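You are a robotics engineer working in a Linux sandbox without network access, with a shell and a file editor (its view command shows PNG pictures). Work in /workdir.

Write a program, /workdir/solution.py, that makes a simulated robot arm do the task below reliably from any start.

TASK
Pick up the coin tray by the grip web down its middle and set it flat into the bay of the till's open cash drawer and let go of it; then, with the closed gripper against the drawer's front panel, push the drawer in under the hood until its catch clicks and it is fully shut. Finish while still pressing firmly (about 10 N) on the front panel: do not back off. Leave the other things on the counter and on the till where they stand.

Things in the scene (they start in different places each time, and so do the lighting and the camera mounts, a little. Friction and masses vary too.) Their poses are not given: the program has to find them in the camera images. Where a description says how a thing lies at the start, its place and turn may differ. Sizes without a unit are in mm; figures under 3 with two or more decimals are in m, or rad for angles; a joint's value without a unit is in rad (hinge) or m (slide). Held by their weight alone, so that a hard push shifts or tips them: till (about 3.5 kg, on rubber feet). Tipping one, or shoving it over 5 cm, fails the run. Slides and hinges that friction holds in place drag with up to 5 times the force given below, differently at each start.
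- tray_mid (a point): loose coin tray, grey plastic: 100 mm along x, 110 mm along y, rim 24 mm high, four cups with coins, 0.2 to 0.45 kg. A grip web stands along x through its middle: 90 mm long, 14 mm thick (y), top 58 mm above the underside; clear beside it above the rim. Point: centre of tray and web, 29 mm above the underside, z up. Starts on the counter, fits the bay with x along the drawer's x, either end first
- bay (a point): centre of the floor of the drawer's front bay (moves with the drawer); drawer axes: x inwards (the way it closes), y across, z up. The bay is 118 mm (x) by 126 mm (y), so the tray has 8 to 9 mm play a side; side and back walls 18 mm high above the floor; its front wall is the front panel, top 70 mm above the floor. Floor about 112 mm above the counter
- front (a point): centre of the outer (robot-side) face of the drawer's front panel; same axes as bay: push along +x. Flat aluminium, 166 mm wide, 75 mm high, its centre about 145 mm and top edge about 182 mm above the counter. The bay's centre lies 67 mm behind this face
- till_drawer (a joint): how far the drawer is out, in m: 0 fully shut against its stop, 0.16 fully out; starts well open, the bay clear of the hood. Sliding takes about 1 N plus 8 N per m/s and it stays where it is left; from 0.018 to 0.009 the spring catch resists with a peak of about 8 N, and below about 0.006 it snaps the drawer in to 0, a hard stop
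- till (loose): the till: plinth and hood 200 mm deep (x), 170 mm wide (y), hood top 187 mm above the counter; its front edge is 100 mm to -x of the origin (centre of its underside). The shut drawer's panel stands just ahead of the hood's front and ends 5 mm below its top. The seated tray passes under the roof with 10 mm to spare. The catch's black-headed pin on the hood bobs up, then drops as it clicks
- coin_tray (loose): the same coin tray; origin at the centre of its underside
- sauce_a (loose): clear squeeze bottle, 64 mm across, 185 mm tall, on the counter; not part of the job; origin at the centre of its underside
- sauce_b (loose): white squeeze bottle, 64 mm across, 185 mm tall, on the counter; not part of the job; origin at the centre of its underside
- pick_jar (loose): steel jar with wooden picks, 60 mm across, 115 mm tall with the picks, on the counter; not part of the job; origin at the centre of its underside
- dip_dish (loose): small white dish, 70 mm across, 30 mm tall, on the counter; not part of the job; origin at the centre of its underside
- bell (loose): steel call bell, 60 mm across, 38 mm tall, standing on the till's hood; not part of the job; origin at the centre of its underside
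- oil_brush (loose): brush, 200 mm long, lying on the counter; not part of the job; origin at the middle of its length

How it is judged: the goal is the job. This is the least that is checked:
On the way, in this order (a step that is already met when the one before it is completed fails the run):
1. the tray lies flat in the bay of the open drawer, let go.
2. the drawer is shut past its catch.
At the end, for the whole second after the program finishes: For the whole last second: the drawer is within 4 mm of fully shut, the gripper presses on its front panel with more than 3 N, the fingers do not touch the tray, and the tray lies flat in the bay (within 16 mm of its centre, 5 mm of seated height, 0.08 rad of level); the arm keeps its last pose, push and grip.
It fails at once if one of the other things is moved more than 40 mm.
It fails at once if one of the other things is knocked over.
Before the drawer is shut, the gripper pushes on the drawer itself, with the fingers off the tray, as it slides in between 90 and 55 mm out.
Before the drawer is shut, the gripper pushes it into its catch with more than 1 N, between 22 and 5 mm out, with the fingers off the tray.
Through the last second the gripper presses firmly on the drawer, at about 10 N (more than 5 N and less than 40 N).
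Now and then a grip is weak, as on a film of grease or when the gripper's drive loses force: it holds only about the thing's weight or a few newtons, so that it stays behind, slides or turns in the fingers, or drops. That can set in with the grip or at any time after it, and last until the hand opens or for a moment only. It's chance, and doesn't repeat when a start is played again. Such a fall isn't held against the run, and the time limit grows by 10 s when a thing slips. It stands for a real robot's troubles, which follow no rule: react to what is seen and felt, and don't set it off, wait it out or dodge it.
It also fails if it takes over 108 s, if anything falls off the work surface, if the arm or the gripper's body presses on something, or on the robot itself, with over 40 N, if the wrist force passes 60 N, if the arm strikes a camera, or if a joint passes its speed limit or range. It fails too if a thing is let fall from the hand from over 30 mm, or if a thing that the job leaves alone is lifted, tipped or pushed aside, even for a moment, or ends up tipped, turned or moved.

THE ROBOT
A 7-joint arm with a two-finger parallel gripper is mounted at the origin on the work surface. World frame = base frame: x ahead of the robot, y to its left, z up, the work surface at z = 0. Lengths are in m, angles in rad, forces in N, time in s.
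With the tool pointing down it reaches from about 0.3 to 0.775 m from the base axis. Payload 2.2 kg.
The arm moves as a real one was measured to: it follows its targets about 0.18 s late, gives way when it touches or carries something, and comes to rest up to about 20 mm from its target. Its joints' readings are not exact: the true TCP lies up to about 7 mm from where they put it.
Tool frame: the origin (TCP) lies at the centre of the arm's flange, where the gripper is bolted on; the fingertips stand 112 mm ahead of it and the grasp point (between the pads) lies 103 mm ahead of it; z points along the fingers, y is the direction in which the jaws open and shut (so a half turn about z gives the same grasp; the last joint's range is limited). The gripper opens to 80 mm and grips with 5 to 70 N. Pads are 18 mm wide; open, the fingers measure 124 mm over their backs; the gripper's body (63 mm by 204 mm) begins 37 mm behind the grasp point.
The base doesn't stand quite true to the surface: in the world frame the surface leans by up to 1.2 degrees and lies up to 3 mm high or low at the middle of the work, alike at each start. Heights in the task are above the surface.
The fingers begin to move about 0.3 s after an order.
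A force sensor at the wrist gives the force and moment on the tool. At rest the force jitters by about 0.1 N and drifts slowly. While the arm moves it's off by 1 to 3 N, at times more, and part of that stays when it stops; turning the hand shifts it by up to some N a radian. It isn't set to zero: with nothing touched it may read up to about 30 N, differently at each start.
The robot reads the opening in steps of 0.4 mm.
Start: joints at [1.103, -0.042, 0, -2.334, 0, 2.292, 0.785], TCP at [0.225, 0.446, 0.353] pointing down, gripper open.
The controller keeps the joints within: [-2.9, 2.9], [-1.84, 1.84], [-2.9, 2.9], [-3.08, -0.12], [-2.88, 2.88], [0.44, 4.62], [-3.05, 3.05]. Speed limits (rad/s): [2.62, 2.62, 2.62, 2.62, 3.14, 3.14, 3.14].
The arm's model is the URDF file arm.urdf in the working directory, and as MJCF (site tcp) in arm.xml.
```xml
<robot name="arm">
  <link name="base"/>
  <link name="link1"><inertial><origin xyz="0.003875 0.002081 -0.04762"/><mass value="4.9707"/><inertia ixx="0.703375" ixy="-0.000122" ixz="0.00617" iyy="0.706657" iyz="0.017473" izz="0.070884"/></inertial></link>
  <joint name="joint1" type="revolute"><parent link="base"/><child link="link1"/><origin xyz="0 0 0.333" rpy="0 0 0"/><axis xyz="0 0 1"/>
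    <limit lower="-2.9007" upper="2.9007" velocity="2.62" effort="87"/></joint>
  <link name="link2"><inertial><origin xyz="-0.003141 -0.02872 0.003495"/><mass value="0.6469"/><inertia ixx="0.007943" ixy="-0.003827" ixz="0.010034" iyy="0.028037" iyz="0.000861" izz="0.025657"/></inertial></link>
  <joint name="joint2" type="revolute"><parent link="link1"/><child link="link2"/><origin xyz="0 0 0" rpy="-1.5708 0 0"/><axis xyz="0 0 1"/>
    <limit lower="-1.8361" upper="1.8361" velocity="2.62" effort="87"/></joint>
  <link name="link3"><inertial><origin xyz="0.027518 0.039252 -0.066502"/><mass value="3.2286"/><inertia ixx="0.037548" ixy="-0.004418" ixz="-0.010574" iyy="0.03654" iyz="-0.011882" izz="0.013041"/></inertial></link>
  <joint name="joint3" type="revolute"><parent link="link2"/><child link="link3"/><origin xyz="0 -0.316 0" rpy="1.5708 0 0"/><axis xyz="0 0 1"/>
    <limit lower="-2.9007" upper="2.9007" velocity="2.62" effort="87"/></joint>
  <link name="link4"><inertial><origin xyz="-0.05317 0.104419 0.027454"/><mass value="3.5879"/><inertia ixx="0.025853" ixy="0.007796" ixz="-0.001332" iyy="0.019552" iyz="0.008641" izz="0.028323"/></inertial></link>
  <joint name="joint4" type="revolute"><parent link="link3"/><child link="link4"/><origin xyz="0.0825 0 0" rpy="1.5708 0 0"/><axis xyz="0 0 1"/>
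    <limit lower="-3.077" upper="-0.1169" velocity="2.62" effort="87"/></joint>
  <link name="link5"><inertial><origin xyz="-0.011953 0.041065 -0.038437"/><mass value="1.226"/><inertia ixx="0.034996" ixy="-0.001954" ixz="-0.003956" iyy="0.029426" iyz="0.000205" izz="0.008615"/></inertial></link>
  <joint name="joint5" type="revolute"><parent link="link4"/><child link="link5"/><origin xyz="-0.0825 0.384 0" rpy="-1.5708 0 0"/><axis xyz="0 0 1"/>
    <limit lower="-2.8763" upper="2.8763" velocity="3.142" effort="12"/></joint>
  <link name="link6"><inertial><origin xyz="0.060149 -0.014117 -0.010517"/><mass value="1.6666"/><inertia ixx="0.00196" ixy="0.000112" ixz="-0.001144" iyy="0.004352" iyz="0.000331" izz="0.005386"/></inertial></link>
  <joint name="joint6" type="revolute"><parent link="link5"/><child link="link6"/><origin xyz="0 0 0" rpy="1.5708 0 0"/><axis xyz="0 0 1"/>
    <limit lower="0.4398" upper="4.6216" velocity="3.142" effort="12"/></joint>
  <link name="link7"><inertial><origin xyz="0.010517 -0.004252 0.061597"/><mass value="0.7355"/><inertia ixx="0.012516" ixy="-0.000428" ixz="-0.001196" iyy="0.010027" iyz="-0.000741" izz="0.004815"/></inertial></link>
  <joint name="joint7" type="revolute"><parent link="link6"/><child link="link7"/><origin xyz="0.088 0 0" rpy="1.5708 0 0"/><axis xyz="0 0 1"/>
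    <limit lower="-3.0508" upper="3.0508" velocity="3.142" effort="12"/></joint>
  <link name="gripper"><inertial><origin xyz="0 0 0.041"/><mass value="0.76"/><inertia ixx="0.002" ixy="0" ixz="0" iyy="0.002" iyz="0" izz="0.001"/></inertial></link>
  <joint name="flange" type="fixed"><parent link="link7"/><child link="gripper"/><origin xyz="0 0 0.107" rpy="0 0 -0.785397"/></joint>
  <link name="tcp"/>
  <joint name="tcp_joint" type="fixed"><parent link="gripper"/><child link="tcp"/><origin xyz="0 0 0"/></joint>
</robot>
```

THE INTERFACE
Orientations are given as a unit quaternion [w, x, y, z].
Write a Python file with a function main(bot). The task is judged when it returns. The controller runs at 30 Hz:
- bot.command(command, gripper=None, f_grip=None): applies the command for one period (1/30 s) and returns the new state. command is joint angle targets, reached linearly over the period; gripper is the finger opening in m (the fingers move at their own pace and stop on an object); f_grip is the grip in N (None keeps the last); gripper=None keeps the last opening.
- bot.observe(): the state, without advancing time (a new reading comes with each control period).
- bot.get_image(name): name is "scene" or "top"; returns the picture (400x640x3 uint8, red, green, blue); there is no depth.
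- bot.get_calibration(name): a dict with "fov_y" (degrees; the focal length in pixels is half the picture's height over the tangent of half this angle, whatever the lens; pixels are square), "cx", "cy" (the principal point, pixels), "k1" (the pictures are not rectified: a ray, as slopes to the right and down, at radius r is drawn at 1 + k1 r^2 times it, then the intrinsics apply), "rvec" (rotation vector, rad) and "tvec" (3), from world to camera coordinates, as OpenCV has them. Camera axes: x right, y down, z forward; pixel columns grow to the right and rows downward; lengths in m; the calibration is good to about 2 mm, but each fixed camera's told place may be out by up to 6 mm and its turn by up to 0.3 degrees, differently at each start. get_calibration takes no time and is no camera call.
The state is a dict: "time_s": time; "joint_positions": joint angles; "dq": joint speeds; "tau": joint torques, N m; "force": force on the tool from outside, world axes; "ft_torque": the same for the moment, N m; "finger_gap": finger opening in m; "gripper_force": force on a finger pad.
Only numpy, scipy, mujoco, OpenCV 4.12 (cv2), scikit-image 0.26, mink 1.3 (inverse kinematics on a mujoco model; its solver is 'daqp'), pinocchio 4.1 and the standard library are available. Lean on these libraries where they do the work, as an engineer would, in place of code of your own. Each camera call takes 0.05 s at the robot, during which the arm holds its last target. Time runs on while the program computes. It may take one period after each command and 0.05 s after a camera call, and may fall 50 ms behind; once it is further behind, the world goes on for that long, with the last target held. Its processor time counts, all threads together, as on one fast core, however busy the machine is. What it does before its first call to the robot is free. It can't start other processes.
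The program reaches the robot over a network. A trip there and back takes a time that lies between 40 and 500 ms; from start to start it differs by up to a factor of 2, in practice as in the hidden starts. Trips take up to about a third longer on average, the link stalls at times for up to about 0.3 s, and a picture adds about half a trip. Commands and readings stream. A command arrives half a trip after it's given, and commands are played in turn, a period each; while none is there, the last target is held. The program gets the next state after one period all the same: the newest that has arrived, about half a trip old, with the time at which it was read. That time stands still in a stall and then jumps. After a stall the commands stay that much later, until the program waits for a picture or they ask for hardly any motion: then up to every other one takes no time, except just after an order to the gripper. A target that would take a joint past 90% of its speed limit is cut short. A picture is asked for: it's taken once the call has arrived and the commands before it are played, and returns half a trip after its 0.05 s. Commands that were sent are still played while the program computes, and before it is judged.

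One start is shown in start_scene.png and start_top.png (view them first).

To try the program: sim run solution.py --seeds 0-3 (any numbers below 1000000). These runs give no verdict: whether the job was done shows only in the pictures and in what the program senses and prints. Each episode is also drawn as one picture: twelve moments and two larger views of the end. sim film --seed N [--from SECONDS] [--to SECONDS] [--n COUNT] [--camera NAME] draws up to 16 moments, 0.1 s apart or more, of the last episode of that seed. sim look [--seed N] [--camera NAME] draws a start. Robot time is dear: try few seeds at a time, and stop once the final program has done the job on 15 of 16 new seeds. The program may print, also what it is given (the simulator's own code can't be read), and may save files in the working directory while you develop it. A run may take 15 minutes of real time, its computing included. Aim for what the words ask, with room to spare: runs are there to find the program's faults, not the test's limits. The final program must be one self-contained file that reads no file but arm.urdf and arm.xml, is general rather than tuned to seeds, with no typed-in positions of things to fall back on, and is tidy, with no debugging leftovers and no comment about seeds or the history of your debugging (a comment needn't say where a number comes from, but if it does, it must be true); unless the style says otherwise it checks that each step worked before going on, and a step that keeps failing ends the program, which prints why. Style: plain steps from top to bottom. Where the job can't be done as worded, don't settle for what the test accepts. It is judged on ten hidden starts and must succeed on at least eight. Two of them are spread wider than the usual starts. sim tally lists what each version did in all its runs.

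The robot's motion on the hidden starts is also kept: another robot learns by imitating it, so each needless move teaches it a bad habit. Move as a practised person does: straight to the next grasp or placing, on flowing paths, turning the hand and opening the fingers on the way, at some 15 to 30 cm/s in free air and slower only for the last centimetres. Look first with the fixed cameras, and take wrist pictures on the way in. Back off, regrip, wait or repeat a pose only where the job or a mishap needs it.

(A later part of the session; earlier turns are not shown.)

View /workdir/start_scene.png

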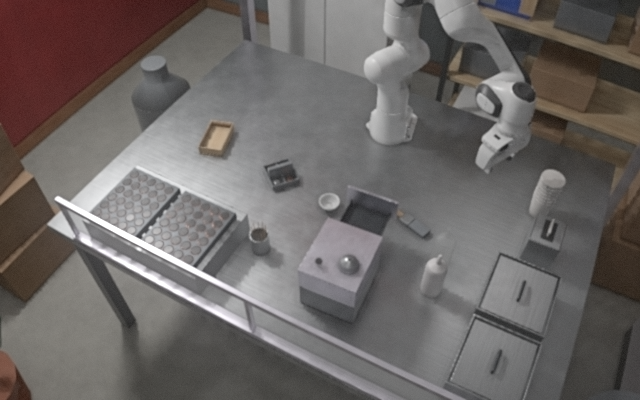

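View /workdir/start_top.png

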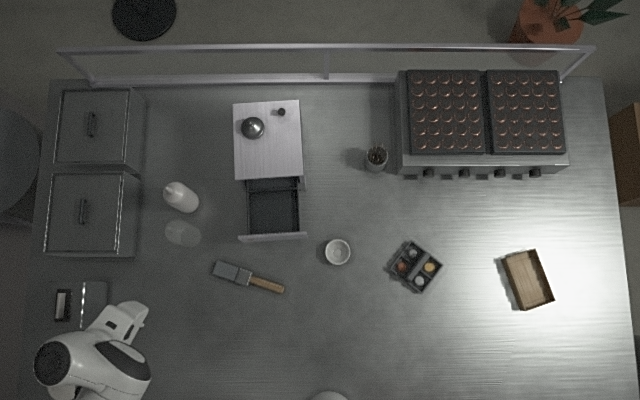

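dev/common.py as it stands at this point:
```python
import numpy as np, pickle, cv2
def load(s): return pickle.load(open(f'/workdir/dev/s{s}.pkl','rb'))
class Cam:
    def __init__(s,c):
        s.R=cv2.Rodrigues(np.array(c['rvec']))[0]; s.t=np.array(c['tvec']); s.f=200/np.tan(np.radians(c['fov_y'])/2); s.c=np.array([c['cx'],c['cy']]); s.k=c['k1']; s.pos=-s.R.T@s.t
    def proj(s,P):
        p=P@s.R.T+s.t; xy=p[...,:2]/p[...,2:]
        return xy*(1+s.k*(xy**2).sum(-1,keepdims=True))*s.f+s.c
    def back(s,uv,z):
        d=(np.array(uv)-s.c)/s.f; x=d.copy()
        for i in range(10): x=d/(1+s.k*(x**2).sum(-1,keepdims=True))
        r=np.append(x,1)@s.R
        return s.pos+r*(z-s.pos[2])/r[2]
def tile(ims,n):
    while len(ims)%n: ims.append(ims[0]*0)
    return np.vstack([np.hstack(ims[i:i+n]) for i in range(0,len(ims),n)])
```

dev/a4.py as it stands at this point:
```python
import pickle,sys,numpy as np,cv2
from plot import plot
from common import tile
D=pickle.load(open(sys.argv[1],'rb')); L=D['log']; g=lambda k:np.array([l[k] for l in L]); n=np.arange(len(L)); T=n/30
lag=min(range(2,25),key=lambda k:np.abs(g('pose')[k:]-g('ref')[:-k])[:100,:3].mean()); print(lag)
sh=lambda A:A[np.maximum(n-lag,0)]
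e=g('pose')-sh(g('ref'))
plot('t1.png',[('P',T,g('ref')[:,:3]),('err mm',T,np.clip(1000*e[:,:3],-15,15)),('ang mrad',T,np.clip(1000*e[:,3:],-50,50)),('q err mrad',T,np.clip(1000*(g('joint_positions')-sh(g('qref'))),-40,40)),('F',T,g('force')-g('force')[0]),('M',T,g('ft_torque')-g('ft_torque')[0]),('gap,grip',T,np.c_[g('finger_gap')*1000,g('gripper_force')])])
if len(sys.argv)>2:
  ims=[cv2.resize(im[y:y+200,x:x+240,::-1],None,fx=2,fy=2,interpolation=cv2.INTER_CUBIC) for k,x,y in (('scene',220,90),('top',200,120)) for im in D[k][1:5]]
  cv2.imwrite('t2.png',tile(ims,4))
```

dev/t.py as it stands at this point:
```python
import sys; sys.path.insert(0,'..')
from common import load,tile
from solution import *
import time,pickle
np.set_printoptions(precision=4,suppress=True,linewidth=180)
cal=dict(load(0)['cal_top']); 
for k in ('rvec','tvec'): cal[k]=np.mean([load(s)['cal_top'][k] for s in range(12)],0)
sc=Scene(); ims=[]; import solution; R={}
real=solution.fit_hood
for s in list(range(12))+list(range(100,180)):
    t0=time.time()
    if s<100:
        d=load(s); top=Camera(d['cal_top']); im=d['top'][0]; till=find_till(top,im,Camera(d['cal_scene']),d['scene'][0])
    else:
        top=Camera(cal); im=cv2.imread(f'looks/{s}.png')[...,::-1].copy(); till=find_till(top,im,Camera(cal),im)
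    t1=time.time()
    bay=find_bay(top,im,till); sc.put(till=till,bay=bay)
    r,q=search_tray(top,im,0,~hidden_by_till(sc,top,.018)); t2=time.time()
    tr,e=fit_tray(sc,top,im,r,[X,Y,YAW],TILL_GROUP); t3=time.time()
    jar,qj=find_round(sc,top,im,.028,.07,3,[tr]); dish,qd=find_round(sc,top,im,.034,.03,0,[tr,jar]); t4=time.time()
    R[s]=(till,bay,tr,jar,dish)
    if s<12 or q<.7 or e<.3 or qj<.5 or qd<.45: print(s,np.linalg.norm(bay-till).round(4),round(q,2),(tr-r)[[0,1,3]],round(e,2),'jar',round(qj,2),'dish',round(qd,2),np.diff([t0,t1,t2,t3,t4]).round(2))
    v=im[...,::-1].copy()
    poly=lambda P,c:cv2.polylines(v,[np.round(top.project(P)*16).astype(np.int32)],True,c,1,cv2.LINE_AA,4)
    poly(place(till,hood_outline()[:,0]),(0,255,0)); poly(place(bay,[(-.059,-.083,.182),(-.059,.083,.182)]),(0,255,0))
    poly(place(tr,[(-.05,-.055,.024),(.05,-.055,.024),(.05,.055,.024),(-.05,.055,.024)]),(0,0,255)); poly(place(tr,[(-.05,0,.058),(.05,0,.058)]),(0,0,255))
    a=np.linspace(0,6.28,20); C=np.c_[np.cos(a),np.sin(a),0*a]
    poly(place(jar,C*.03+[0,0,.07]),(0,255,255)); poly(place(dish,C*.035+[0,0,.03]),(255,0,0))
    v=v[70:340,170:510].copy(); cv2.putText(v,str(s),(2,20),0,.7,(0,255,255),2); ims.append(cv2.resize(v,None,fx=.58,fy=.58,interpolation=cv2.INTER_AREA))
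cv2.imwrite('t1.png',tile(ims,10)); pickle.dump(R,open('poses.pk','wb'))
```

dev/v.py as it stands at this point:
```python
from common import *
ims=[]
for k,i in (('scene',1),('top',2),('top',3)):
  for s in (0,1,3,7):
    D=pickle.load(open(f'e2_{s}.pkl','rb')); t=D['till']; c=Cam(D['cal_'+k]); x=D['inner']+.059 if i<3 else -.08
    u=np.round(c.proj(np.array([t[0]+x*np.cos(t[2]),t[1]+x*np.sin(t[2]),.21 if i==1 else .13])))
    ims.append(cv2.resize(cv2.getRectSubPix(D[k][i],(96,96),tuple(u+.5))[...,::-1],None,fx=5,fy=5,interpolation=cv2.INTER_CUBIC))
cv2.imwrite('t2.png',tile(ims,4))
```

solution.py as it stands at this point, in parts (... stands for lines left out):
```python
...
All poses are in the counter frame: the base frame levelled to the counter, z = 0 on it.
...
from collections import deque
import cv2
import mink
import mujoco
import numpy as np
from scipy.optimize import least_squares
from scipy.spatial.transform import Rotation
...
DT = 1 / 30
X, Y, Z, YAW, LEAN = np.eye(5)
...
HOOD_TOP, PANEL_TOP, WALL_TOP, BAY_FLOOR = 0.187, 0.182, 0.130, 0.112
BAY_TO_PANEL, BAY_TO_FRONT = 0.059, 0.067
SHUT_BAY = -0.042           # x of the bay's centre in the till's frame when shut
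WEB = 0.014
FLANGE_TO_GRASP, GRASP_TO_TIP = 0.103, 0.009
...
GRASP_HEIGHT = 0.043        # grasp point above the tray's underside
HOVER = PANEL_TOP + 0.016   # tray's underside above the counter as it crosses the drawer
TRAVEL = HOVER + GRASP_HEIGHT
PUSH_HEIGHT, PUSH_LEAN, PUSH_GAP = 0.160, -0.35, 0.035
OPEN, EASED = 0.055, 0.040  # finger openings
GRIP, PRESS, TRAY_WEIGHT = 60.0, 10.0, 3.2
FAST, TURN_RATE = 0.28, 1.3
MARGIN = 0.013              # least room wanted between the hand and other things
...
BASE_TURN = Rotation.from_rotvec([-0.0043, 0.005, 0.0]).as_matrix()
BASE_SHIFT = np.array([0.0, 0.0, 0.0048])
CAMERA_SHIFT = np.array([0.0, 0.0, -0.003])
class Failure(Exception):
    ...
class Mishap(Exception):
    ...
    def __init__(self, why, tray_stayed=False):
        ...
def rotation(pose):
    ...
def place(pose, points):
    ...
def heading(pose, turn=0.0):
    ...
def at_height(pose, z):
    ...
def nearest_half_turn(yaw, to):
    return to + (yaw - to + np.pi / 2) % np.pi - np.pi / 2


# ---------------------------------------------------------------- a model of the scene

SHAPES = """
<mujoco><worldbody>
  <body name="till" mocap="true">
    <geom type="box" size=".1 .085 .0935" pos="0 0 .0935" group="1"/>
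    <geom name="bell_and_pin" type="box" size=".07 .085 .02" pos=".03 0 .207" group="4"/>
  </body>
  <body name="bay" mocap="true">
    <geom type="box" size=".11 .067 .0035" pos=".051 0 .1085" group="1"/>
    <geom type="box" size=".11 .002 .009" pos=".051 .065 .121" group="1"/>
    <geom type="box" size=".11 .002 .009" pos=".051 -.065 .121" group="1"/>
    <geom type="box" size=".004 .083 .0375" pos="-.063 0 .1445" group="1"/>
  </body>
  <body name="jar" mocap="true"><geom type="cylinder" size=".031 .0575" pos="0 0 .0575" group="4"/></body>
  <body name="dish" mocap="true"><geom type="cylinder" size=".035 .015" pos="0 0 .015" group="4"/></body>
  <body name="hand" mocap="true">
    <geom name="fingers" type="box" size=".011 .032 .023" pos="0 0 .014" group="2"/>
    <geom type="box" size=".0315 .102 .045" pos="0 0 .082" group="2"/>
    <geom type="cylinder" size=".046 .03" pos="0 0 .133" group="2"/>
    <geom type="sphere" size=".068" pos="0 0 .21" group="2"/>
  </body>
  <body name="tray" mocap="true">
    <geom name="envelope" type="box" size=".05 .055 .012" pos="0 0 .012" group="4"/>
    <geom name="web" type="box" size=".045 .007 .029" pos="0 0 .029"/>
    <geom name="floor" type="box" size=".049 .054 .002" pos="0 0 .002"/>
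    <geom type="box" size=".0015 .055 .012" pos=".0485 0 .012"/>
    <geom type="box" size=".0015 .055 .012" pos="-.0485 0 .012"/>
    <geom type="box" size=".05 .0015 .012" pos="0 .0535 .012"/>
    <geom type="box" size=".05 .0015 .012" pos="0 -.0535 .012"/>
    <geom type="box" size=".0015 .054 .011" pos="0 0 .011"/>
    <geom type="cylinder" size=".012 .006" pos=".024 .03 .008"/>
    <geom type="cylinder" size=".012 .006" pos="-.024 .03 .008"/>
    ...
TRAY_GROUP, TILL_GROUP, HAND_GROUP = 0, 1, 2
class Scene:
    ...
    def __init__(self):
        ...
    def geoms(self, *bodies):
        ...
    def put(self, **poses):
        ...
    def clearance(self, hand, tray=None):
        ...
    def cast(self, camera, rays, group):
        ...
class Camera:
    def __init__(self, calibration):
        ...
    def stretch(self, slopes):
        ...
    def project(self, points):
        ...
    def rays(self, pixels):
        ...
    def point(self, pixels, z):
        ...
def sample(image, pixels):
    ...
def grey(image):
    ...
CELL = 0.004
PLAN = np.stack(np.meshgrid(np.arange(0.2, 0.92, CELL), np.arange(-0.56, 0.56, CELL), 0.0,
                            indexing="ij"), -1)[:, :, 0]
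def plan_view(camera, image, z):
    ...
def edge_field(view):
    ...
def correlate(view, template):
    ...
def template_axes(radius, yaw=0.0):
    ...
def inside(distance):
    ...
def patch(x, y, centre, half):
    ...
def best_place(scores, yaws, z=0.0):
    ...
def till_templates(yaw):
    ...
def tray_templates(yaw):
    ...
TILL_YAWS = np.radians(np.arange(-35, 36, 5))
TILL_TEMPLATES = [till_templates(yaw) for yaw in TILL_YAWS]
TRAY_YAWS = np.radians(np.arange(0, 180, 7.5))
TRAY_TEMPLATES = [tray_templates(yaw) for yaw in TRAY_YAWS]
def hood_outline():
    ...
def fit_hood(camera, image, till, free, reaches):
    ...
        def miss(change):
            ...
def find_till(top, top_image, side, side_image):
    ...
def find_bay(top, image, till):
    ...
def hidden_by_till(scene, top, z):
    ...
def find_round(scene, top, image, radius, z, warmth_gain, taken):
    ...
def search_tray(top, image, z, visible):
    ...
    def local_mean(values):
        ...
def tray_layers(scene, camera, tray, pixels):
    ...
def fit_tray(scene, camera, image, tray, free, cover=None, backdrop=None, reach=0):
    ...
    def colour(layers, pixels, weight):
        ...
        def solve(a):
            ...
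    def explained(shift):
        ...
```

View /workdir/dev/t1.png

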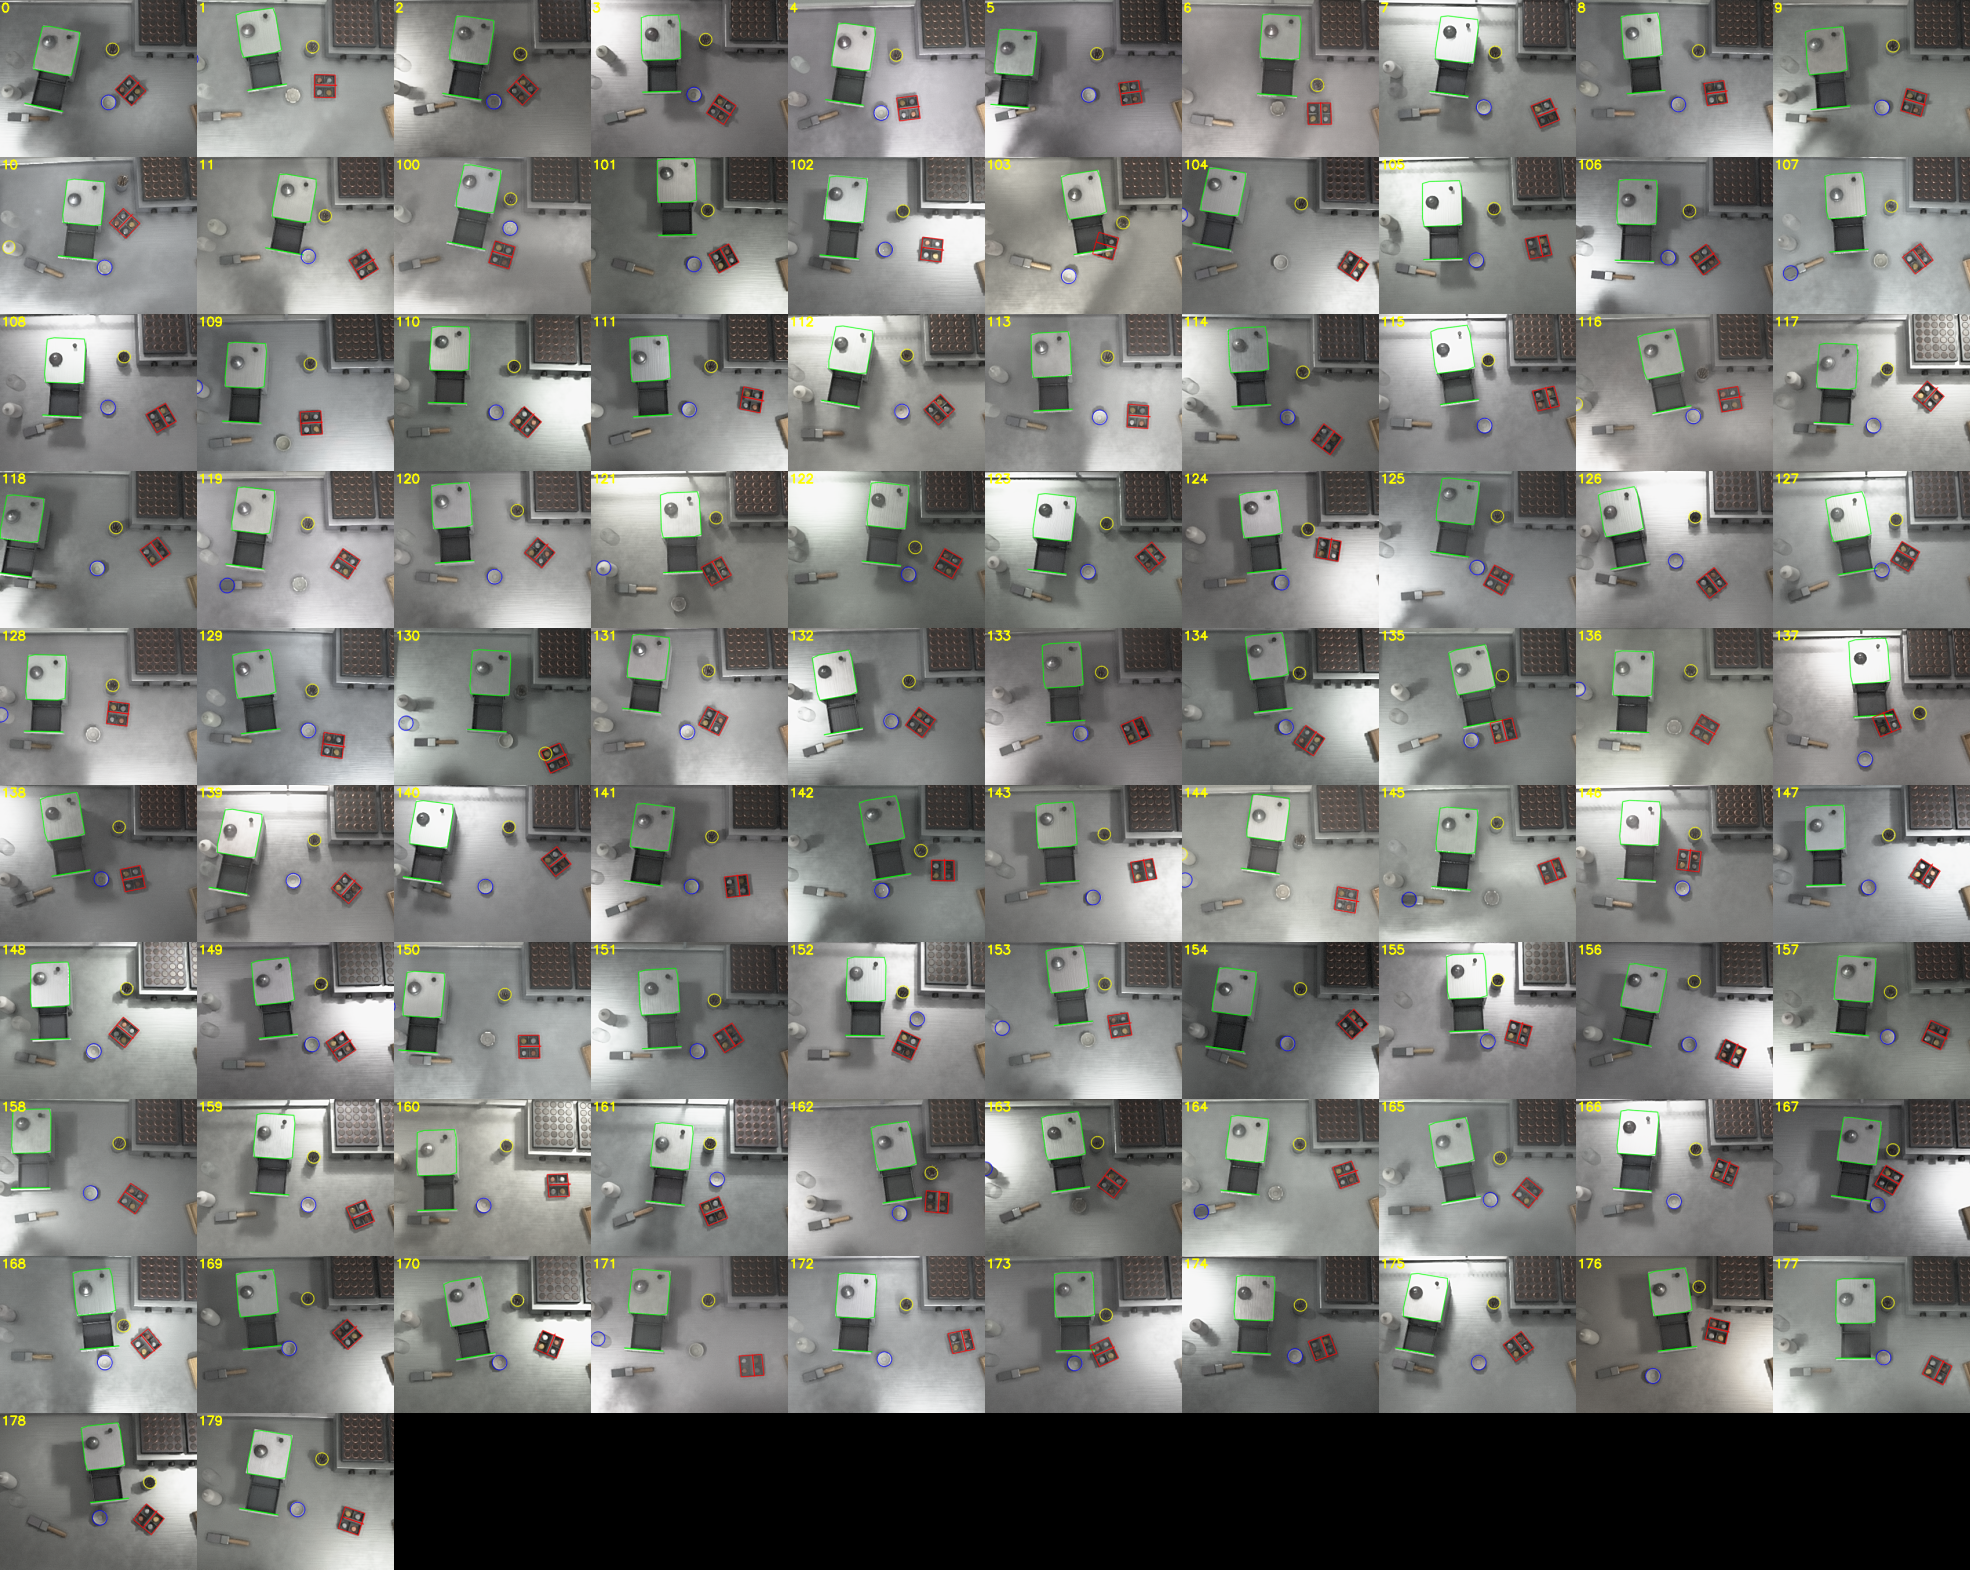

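```bash
cd /workdir/dev; cat > t2.py <<'E'
import sys; sys.path.insert(0,'..')
from common import load,tile
from solution import *
import time,pickle
np.set_printoptions(precision=2,suppress=True,linewidth=180)
cal=dict(load(0)['cal_top']); 
for k in ('rvec','tvec'): cal[k]=np.mean([load(s)['cal_top'][k] for s in range(12)],0)
sc=Scene(); R=pickle.load(open('poses.pk','rb')); A=[];B=[];ims=[]
def maps(top,im,radius,z):
    view, warmth = plan_view(top, im, z)
    x, y = template_axes(radius + 0.01)
    r, angle = np.hypot(x, y), 2 * np.arctan2(y, x)
    ring, disc = inside(abs(r - radius) - 0.003), inside(r - 0.7 * radius)
    e = edge_field(view); ring/=ring.sum(); disc/=disc.sum()
    return np.dstack([correlate(e[0], ring * np.cos(angle))+ correlate(e[1], ring * np.sin(angle)),correlate(warmth,disc-ring),correlate(view,disc-ring),correlate(np.abs(view-cv2.blur(view,(3,3))),disc)])
for s,(till,bay,tr,jar,dish) in R.items():
    if s<100: d=load(s); top=Camera(d['cal_top']); im=d['top'][0]
    else: top=Camera(cal); im=cv2.imread(f'looks/{s}.png')[...,::-1].copy()
    sc.put(till=till,bay=bay); dist=lambda p:np.linalg.norm(PLAN[...,:2]-p[:2],axis=-1)
    row=[s];pp=[]
    for rad,z in ((.028,.07),(.034,.03)):
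        M=maps(top,im,rad,z)
        S=M[...,0]+(3*np.clip(M[...,1],-.1,.1)+8*np.minimum(M[...,3],.06) if z>.05 else 0)
        S[hidden_by_till(sc,top,z)|(dist(tr)<.095)|(dist(tr)>(.4 if z>.05 else .3))]=-1
        if pp: S[dist(pp[0])<.06]=-1
        p,q=best_place(S[None],[0]); i=np.unravel_index(S.argmax(),S.shape); S[dist(p)<.05]=-1
        row+=[q,S.max(),*M[i]]; pp.append(p)
        ims.append(cv2.getRectSubPix(im,(48,48),tuple(top.project(p[:3]+[0,0,z])))[...,::-1])
    A.append(row)
A=np.array(A); print(A[np.argsort(A[:,1]-A[:,2])[:8],:7]); print(A[:,1].min(),A[:,2].max()); print(A[np.argsort(A[:,7]-A[:,8])[:14]][:,[0,7,8,9,10,11,12]]);print(A[:,7].min(),A[:,8].max())
cv2.imwrite('t1.png',cv2.resize(np.vstack([tile(ims[::2],23),tile(ims[1::2],23)]),None,fx=1.7,fy=1.7))
E
OMP_NUM_THREADS=1 python t2.py
cat > t3.py <<'E'
import sys; sys.path.insert(0,'..')
from common import load,tile
from solution import *
import time,pickle
np.set_printoptions(precision=1,suppress=True,linewidth=180)
sc=Scene(); ims=[]
def rel(bay,t): return np.r_[rotation(bay).inv().apply(t[:3]-bay[:3])[:2]*1000,np.degrees([nearest_half_turn(t[3]-bay[3],0),t[4]])]
for s in (0,1,3,7,4):
    D=pickle.load(open(f'e2_{s}.pkl','rb')); top=Camera(D['cal_top']); side=Camera(D['cal_scene'])
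    till=find_till(top,D['top'][0],side,D['scene'][0]); bay=find_bay(top,D['top'][0],till); sc.put(till=till,bay=bay)
    k=1 if s!=4 else 2
    hand=D['log'][D['marks'][k-1]]['pose']; hang=D['gp'][2] if s!=4 else .043
    sc.put(hand=hand); g=hand-Z*hang
    for free in ([X,Y],[X,Y,LEAN]):
      for off in (0*X,.01*X-.01*Y,-.012*X+.008*Y):
        t0=time.time(); t,e=fit_tray(sc,side,D['scene'][k],g+off,free,HAND_GROUP,D['scene'][0],6); print(s,rel(bay,g),rel(bay,t),round(e,2),round(time.time()-t0,2))
    t,e=fit_tray(sc,side,D['scene'][k],g,[X,Y],HAND_GROUP,D['scene'][0],6)
    c0=np.round(side.project(t[:3])); px=c0+np.mgrid[-36:37,-36:37].T
    L=tray_layers(sc,side,t,px); v=sample(D['scene'][k],px)[...,::-1]
    syn=(L@np.random.RandomState(1).randint(40,255,(11,3))).astype(np.uint8); syn[sc.cast(side,side.rays(px),HAND_GROUP)[0]>=0]//=3
    ims+=[v,syn]
    if s!=4:
        r,q=search_tray(top,D['top'][2],BAY_FLOOR,np.ones(PLAN.shape[:2],bool)); t,e=fit_tray(sc,top,D['top'][2],r,[X,Y,YAW])
        Lg=D['log']; i=np.argmin([l['pose'][2] for l in Lg[D['marks'][0]:D['marks'][1]]])+D['marks'][0]
        print('  truth',rel(bay,t),round(q,2),round(e,2),'hand moved',rel(bay,Lg[i]['pose'])-rel(bay,hand),'drawer moved',rel(bay,find_bay(top,D['top'][2],till)))
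cv2.imwrite('t2.png',cv2.resize(tile(ims,4),None,fx=6,fy=6,interpolation=cv2.INTER_CUBIC))
E
OMP_NUM_THREADS=1 python t3.py
```

View /workdir/dev/t1.png

View /workdir/dev/t2.png

```text
[[135.     1.08   1.06   0.49   0.05  -0.03   0.05]
 [ 10.     1.19   1.1    0.41   0.13  -0.2    0.12]
 [157.     1.19   1.03   0.55   0.05  -0.25   0.08]
 [116.     1.16   0.99   0.55   0.04  -0.15   0.07]
 [173.     1.17   0.96   0.58   0.04  -0.32   0.07]
 [125.     1.16   0.95   0.5    0.06  -0.22   0.07]
 [130.     1.12   0.9    0.58   0.03  -0.2    0.06]
 [174.     1.23   1.     0.61   0.05  -0.25   0.06]]
1.0812408924102783 1.1040793657302856
[[145.     0.35   0.34   0.35   0.03  -0.16   0.06]
 [176.     0.41   0.39   0.41   0.     0.01   0.02]
 [172.     0.38   0.36   0.38   0.02  -0.14   0.09]
 [163.     0.39   0.36   0.39   0.03  -0.11   0.06]
 [123.     0.38   0.35   0.38   0.    -0.17   0.05]
 [119.     0.4    0.37   0.4    0.02   0.07   0.03]
 [140.     0.38   0.35   0.38  -0.    -0.16   0.02]
 [160.     0.42   0.39   0.42   0.03   0.12   0.01]
 [104.     0.37   0.34   0.37   0.06   0.05   0.03]
 [164.     0.38   0.34   0.38   0.02  -0.21   0.06]
 [154.     0.37   0.33   0.37   0.01   0.05   0.03]
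 [111.     0.41   0.37   0.41   0.09   0.21   0.04]
 [144.     0.34   0.29   0.34   0.04   0.05   0.04]
 [105.     0.42   0.36   0.42   0.02  -0.01   0.05]]
0.33699437975883484 0.47845518589019775
0 [ 0.8  0.9  0.3 -0. ] [-1.5  0.9  0.3 -0. ] 0.42 0.07
0 [ 0.8  0.9  0.3 -0. ] [-2.5  0.2  0.3 -0. ] 0.4 0.07
0 [ 0.8  0.9  0.3 -0. ] [-0.1  1.5  0.3 -0. ] 0.41 0.07
0 [ 0.8  0.9  0.3 -0. ] [-9.4 -0.8  0.3 10.9] 0.4 0.07
0 [ 0.8  0.9  0.3 -0. ] [-10.7  -1.2   0.3  11.7] 0.4 0.07
0 [ 0.8  0.9  0.3 -0. ] [-4.   0.7  0.3  3.9] 0.4 0.07
  truth [ 7.1  5.3 -0.5  0. ] 0.68 0.46 hand moved [-0.4 -1.2 -0.2  0.1] drawer moved [2. 0. 0. 0.]
1 [-3.8  4.5 -0.2 -0.1] [-15.3  13.   -0.2  -0.1] 0.46 0.06
1 [-3.8  4.5 -0.2 -0.1] [36.3 15.  -0.2 -0.1] 0.51 0.06
1 [-3.8  4.5 -0.2 -0.1] [-15.   13.1  -0.2  -0.1] 0.5 0.06
1 [-3.8  4.5 -0.2 -0.1] [-23.4  12.   -0.2  11.6] 0.48 0.06
1 [-3.8  4.5 -0.2 -0.1] [34.7 15.1 -0.2  4.3] 0.5 0.06
1 [-3.8  4.5 -0.2 -0.1] [-19.7  12.6  -0.2   6.3] 0.51 0.06
  truth [-3.  16.5 -4.9  0. ] 0.8 0.33 hand moved [-108.1   -2.8    0.3  -22.8] drawer moved [0. 0. 0. 0.]
3 [-0.5 -0.3  0.2 -0.2] [-1.4  1.8  0.2 -0.2] 0.57 0.06
3 [-0.5 -0.3  0.2 -0.2] [16.5  3.8  0.2 -0.2] 0.57 0.06
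3 [-0.5 -0.3  0.2 -0.2] [-1.3  2.   0.2 -0.2] 0.66 0.06
3 [-0.5 -0.3  0.2 -0.2] [-4.2  1.5  0.2  3.1] 0.58 0.06
3 [-0.5 -0.3  0.2 -0.2] [19.9  4.2  0.2 -3.5] 0.57 0.06
3 [-0.5 -0.3  0.2 -0.2] [ 1.7  2.4  0.2 -4.2] 0.65 0.06
  truth [ 5.2 -2.9 -1.8  0. ] 0.71 0.58 hand moved [ 0.  -0.2 -0.  -0.2] drawer moved [ 5. -0.  0.  0.]
7 [0.8 1.2 0.1 0. ] [-9.1  5.   0.1  0. ] 0.62 0.06
7 [0.8 1.2 0.1 0. ] [7.5 9.4 0.1 0. ] 0.51 0.06
7 [0.8 1.2 0.1 0. ] [-8.9  5.   0.1  0. ] 0.67 0.06
7 [0.8 1.2 0.1 0. ] [-18.1   2.5   0.1  11.7] 0.58 0.07
7 [0.8 1.2 0.1 0. ] [6.6 9.3 0.1 1.1] 0.51 0.07
7 [0.8 1.2 0.1 0. ] [-9.2  4.9  0.1  0.5] 0.67 0.06
  truth [-1.4 -0.9 -0.2  0. ] 0.82 0.39 hand moved [ 1.2 -0.6 -0.1 -0.7] drawer moved [ 1. -0.  0.  0.]
4 [ 2.6  0.9  0.3 -0.5] [ 9.1 36.4  0.3 -0.5] -0.19 0.06
4 [ 2.6  0.9  0.3 -0.5] [ 41.1 -12.6   0.3  -0.5] -0.57 0.06
4 [ 2.6  0.9  0.3 -0.5] [-11.1  38.    0.3  -0.5] 0.11 0.06
4 [ 2.6  0.9  0.3 -0.5] [ 1.  34.2  0.3  6.9] -0.16 0.06
4 [ 2.6  0.9  0.3 -0.5] [ 46.6 -11.7   0.3  -7. ] -0.57 0.07
4 [ 2.6  0.9  0.3 -0.5] [-8.3 38.7  0.3 -4.1] 0.12 0.06
```

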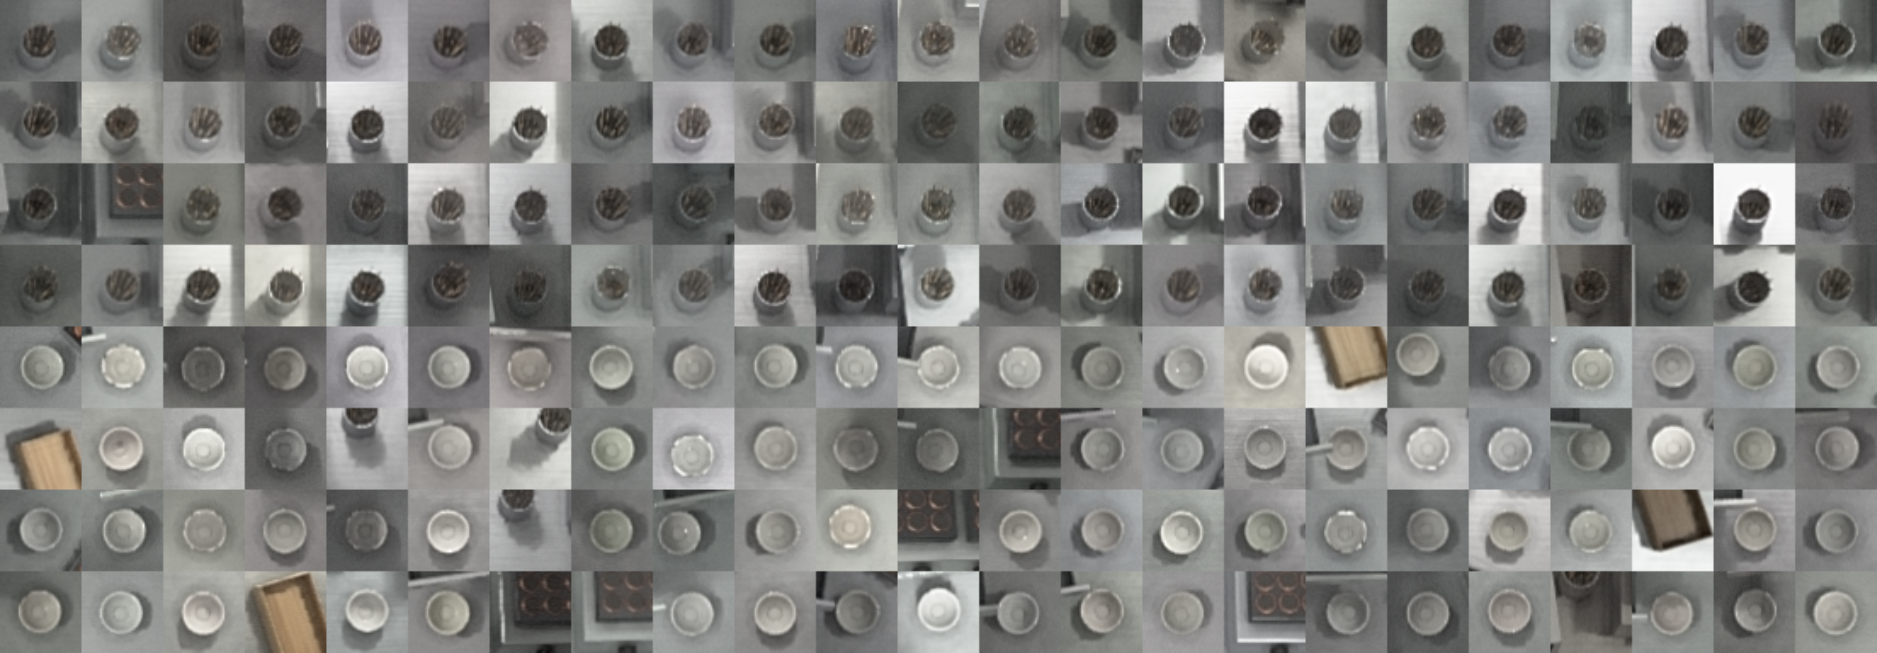

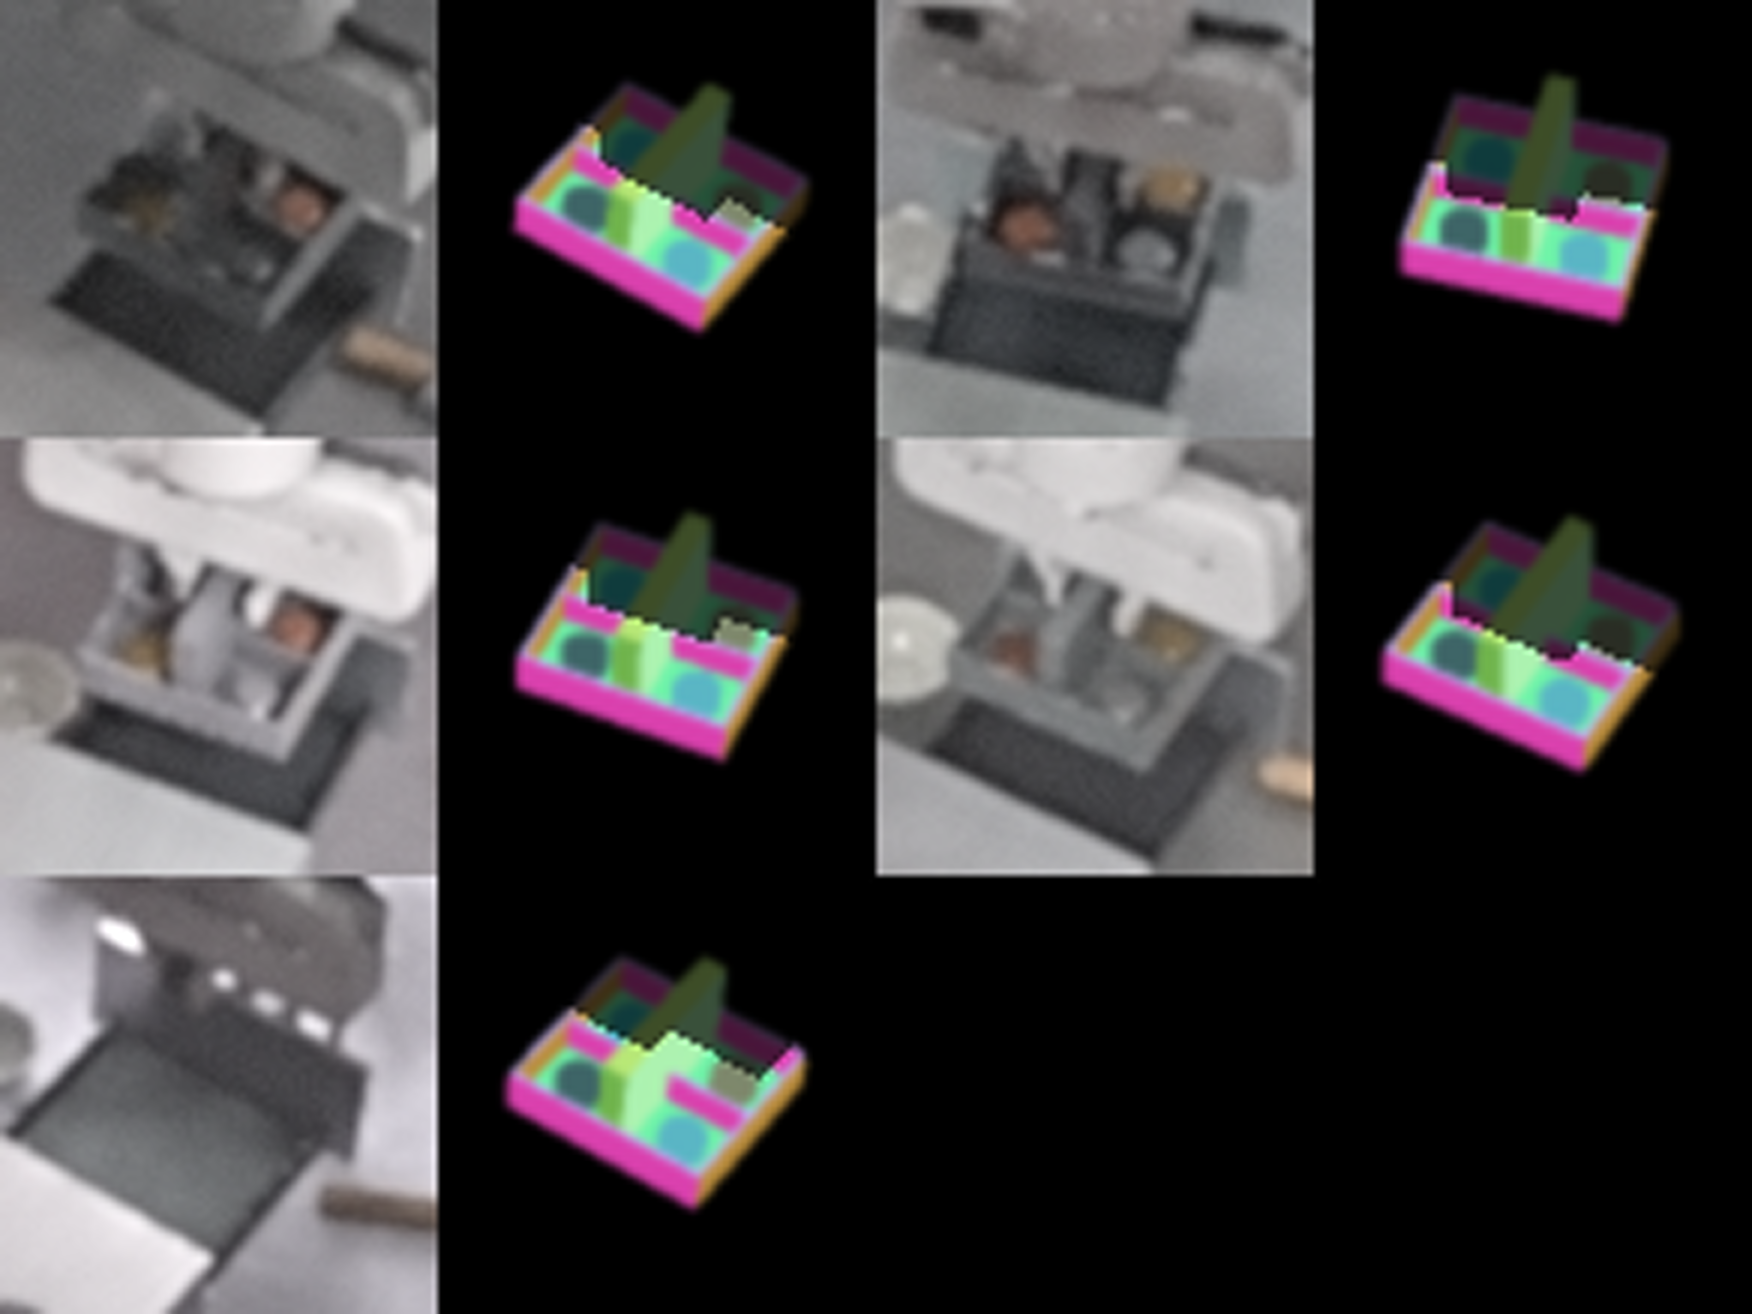

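```bash
cd /workdir/dev; python a4.py e2_3.pkl; cat > t4.py <<'E'
import sys; sys.path.insert(0,'..')
from common import load,tile
import solution
from solution import *
import time,pickle
np.set_printoptions(precision=1,suppress=True,linewidth=180)
R=pickle.load(open('poses.pk','rb')); data=[]
for s in range(12):
    d=load(s); top=Camera(d['cal_top']); side=Camera(d['cal_scene']); find_till(top,d['top'][0],side,d['scene'][0]); data.append((s,top,side,d))
base=solution.SHAPES
def ev(name,*reps,show=False):
    x=base
    for a,b in reps: assert a in x; x=x.replace(a,b)
    solution.SHAPES=x; sc=Scene(); E=[];Dd=[]
    for s,top,side,d in data:
        sc.put(till=R[s][0],bay=R[s][1])
        a,ea=fit_tray(sc,top,d['top'][0],R[s][2],[X,Y,YAW],TILL_GROUP); b,eb=fit_tray(sc,side,d['scene'][0],a,[X,Y],TILL_GROUP)
        E.append((ea,eb)); Dd.append((b-a)[:2]*1000)
    print(name,np.mean(E,0).round(4).tolist(),np.mean(Dd,0),np.std(Dd,0))
    if show: print(np.array(Dd).T)
ev('base',show=True)
for z in ('.004','.006','.010','.012','.014'): ev('coin z'+z,(' .008"/>',f' {z}"/>'))
for v in ('.022','.023','.025'): ev('coin x'+v,('.024 ',v+' '))
for v in ('.028','.029','.031'): ev('coin y'+v,('.03 .008',v+' .008'))
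for v in ('.011','.013'): ev('coin r'+v,('".012 .006',f'"{v} .006'))
for v in ('.007','.009','.012'): ev('div'+v,('.054 .011" pos="0 0 .011',f'.054 {v}" pos="0 0 {v}'))
ev('wall4',('.0015','.002'),('.0485','.048'),('.0535','.053'))
E
OMP_NUM_THREADS=1 python t4.py
```

View /workdir/dev/t1.png

```text
9
base [0.573, 0.5833] [-2.  -1.7] [1.7 2.5]
[[-0.7 -1.3 -1.3 -2.1 -5.4 -1.1 -1.3 -5.3 -1.1 -1.   0.  -3.4]
 [-0.6 -0.9  0.8 -1.5 -6.1 -6.8  0.7  0.7 -0.3  0.1 -1.6 -4.5]]
coin z.004 [0.5739, 0.5819] [-2.2 -1.7] [1.5 2.5]
coin z.006 [0.5731, 0.584] [-2.1 -1.7] [1.6 2.5]
coin z.010 [0.5721, 0.5808] [-1.9 -1.7] [1.9 2.6]
coin z.012 [0.5701, 0.5754] [-1.7 -1.7] [2.1 2.6]
coin z.014 [0.5672, 0.5687] [-1.6 -1.8] [2.3 2.7]
coin x.022 [0.5582, 0.5781] [-2.  -1.7] [1.6 2.5]
coin x.023 [0.5705, 0.5823] [-2.  -1.7] [1.7 2.5]
coin x.025 [0.5667, 0.5817] [-2.1 -1.6] [1.8 2.6]
coin y.028 [0.5489, 0.5759] [-1.9 -1.7] [1.9 2.5]
coin y.029 [0.5658, 0.5803] [-2.  -1.7] [1.8 2.5]
coin y.031 [0.5715, 0.5843] [-2.1 -1.6] [1.6 2.5]
coin r.011 [0.5661, 0.5819] [-2.1 -1.7] [1.7 2.6]
coin r.013 [0.5691, 0.5829] [-2.  -1.6] [1.7 2.5]
div.007 [0.57, 0.5797] [-2.1 -1.7] [1.7 2.5]
div.009 [0.5722, 0.5828] [-2.1 -1.7] [1.7 2.5]
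div.012 [0.5724, 0.5823] [-2.  -1.7] [1.7 2.6]
wall4 [0.5693, 0.58] [-2.  -1.7] [1.8 2.5]
```

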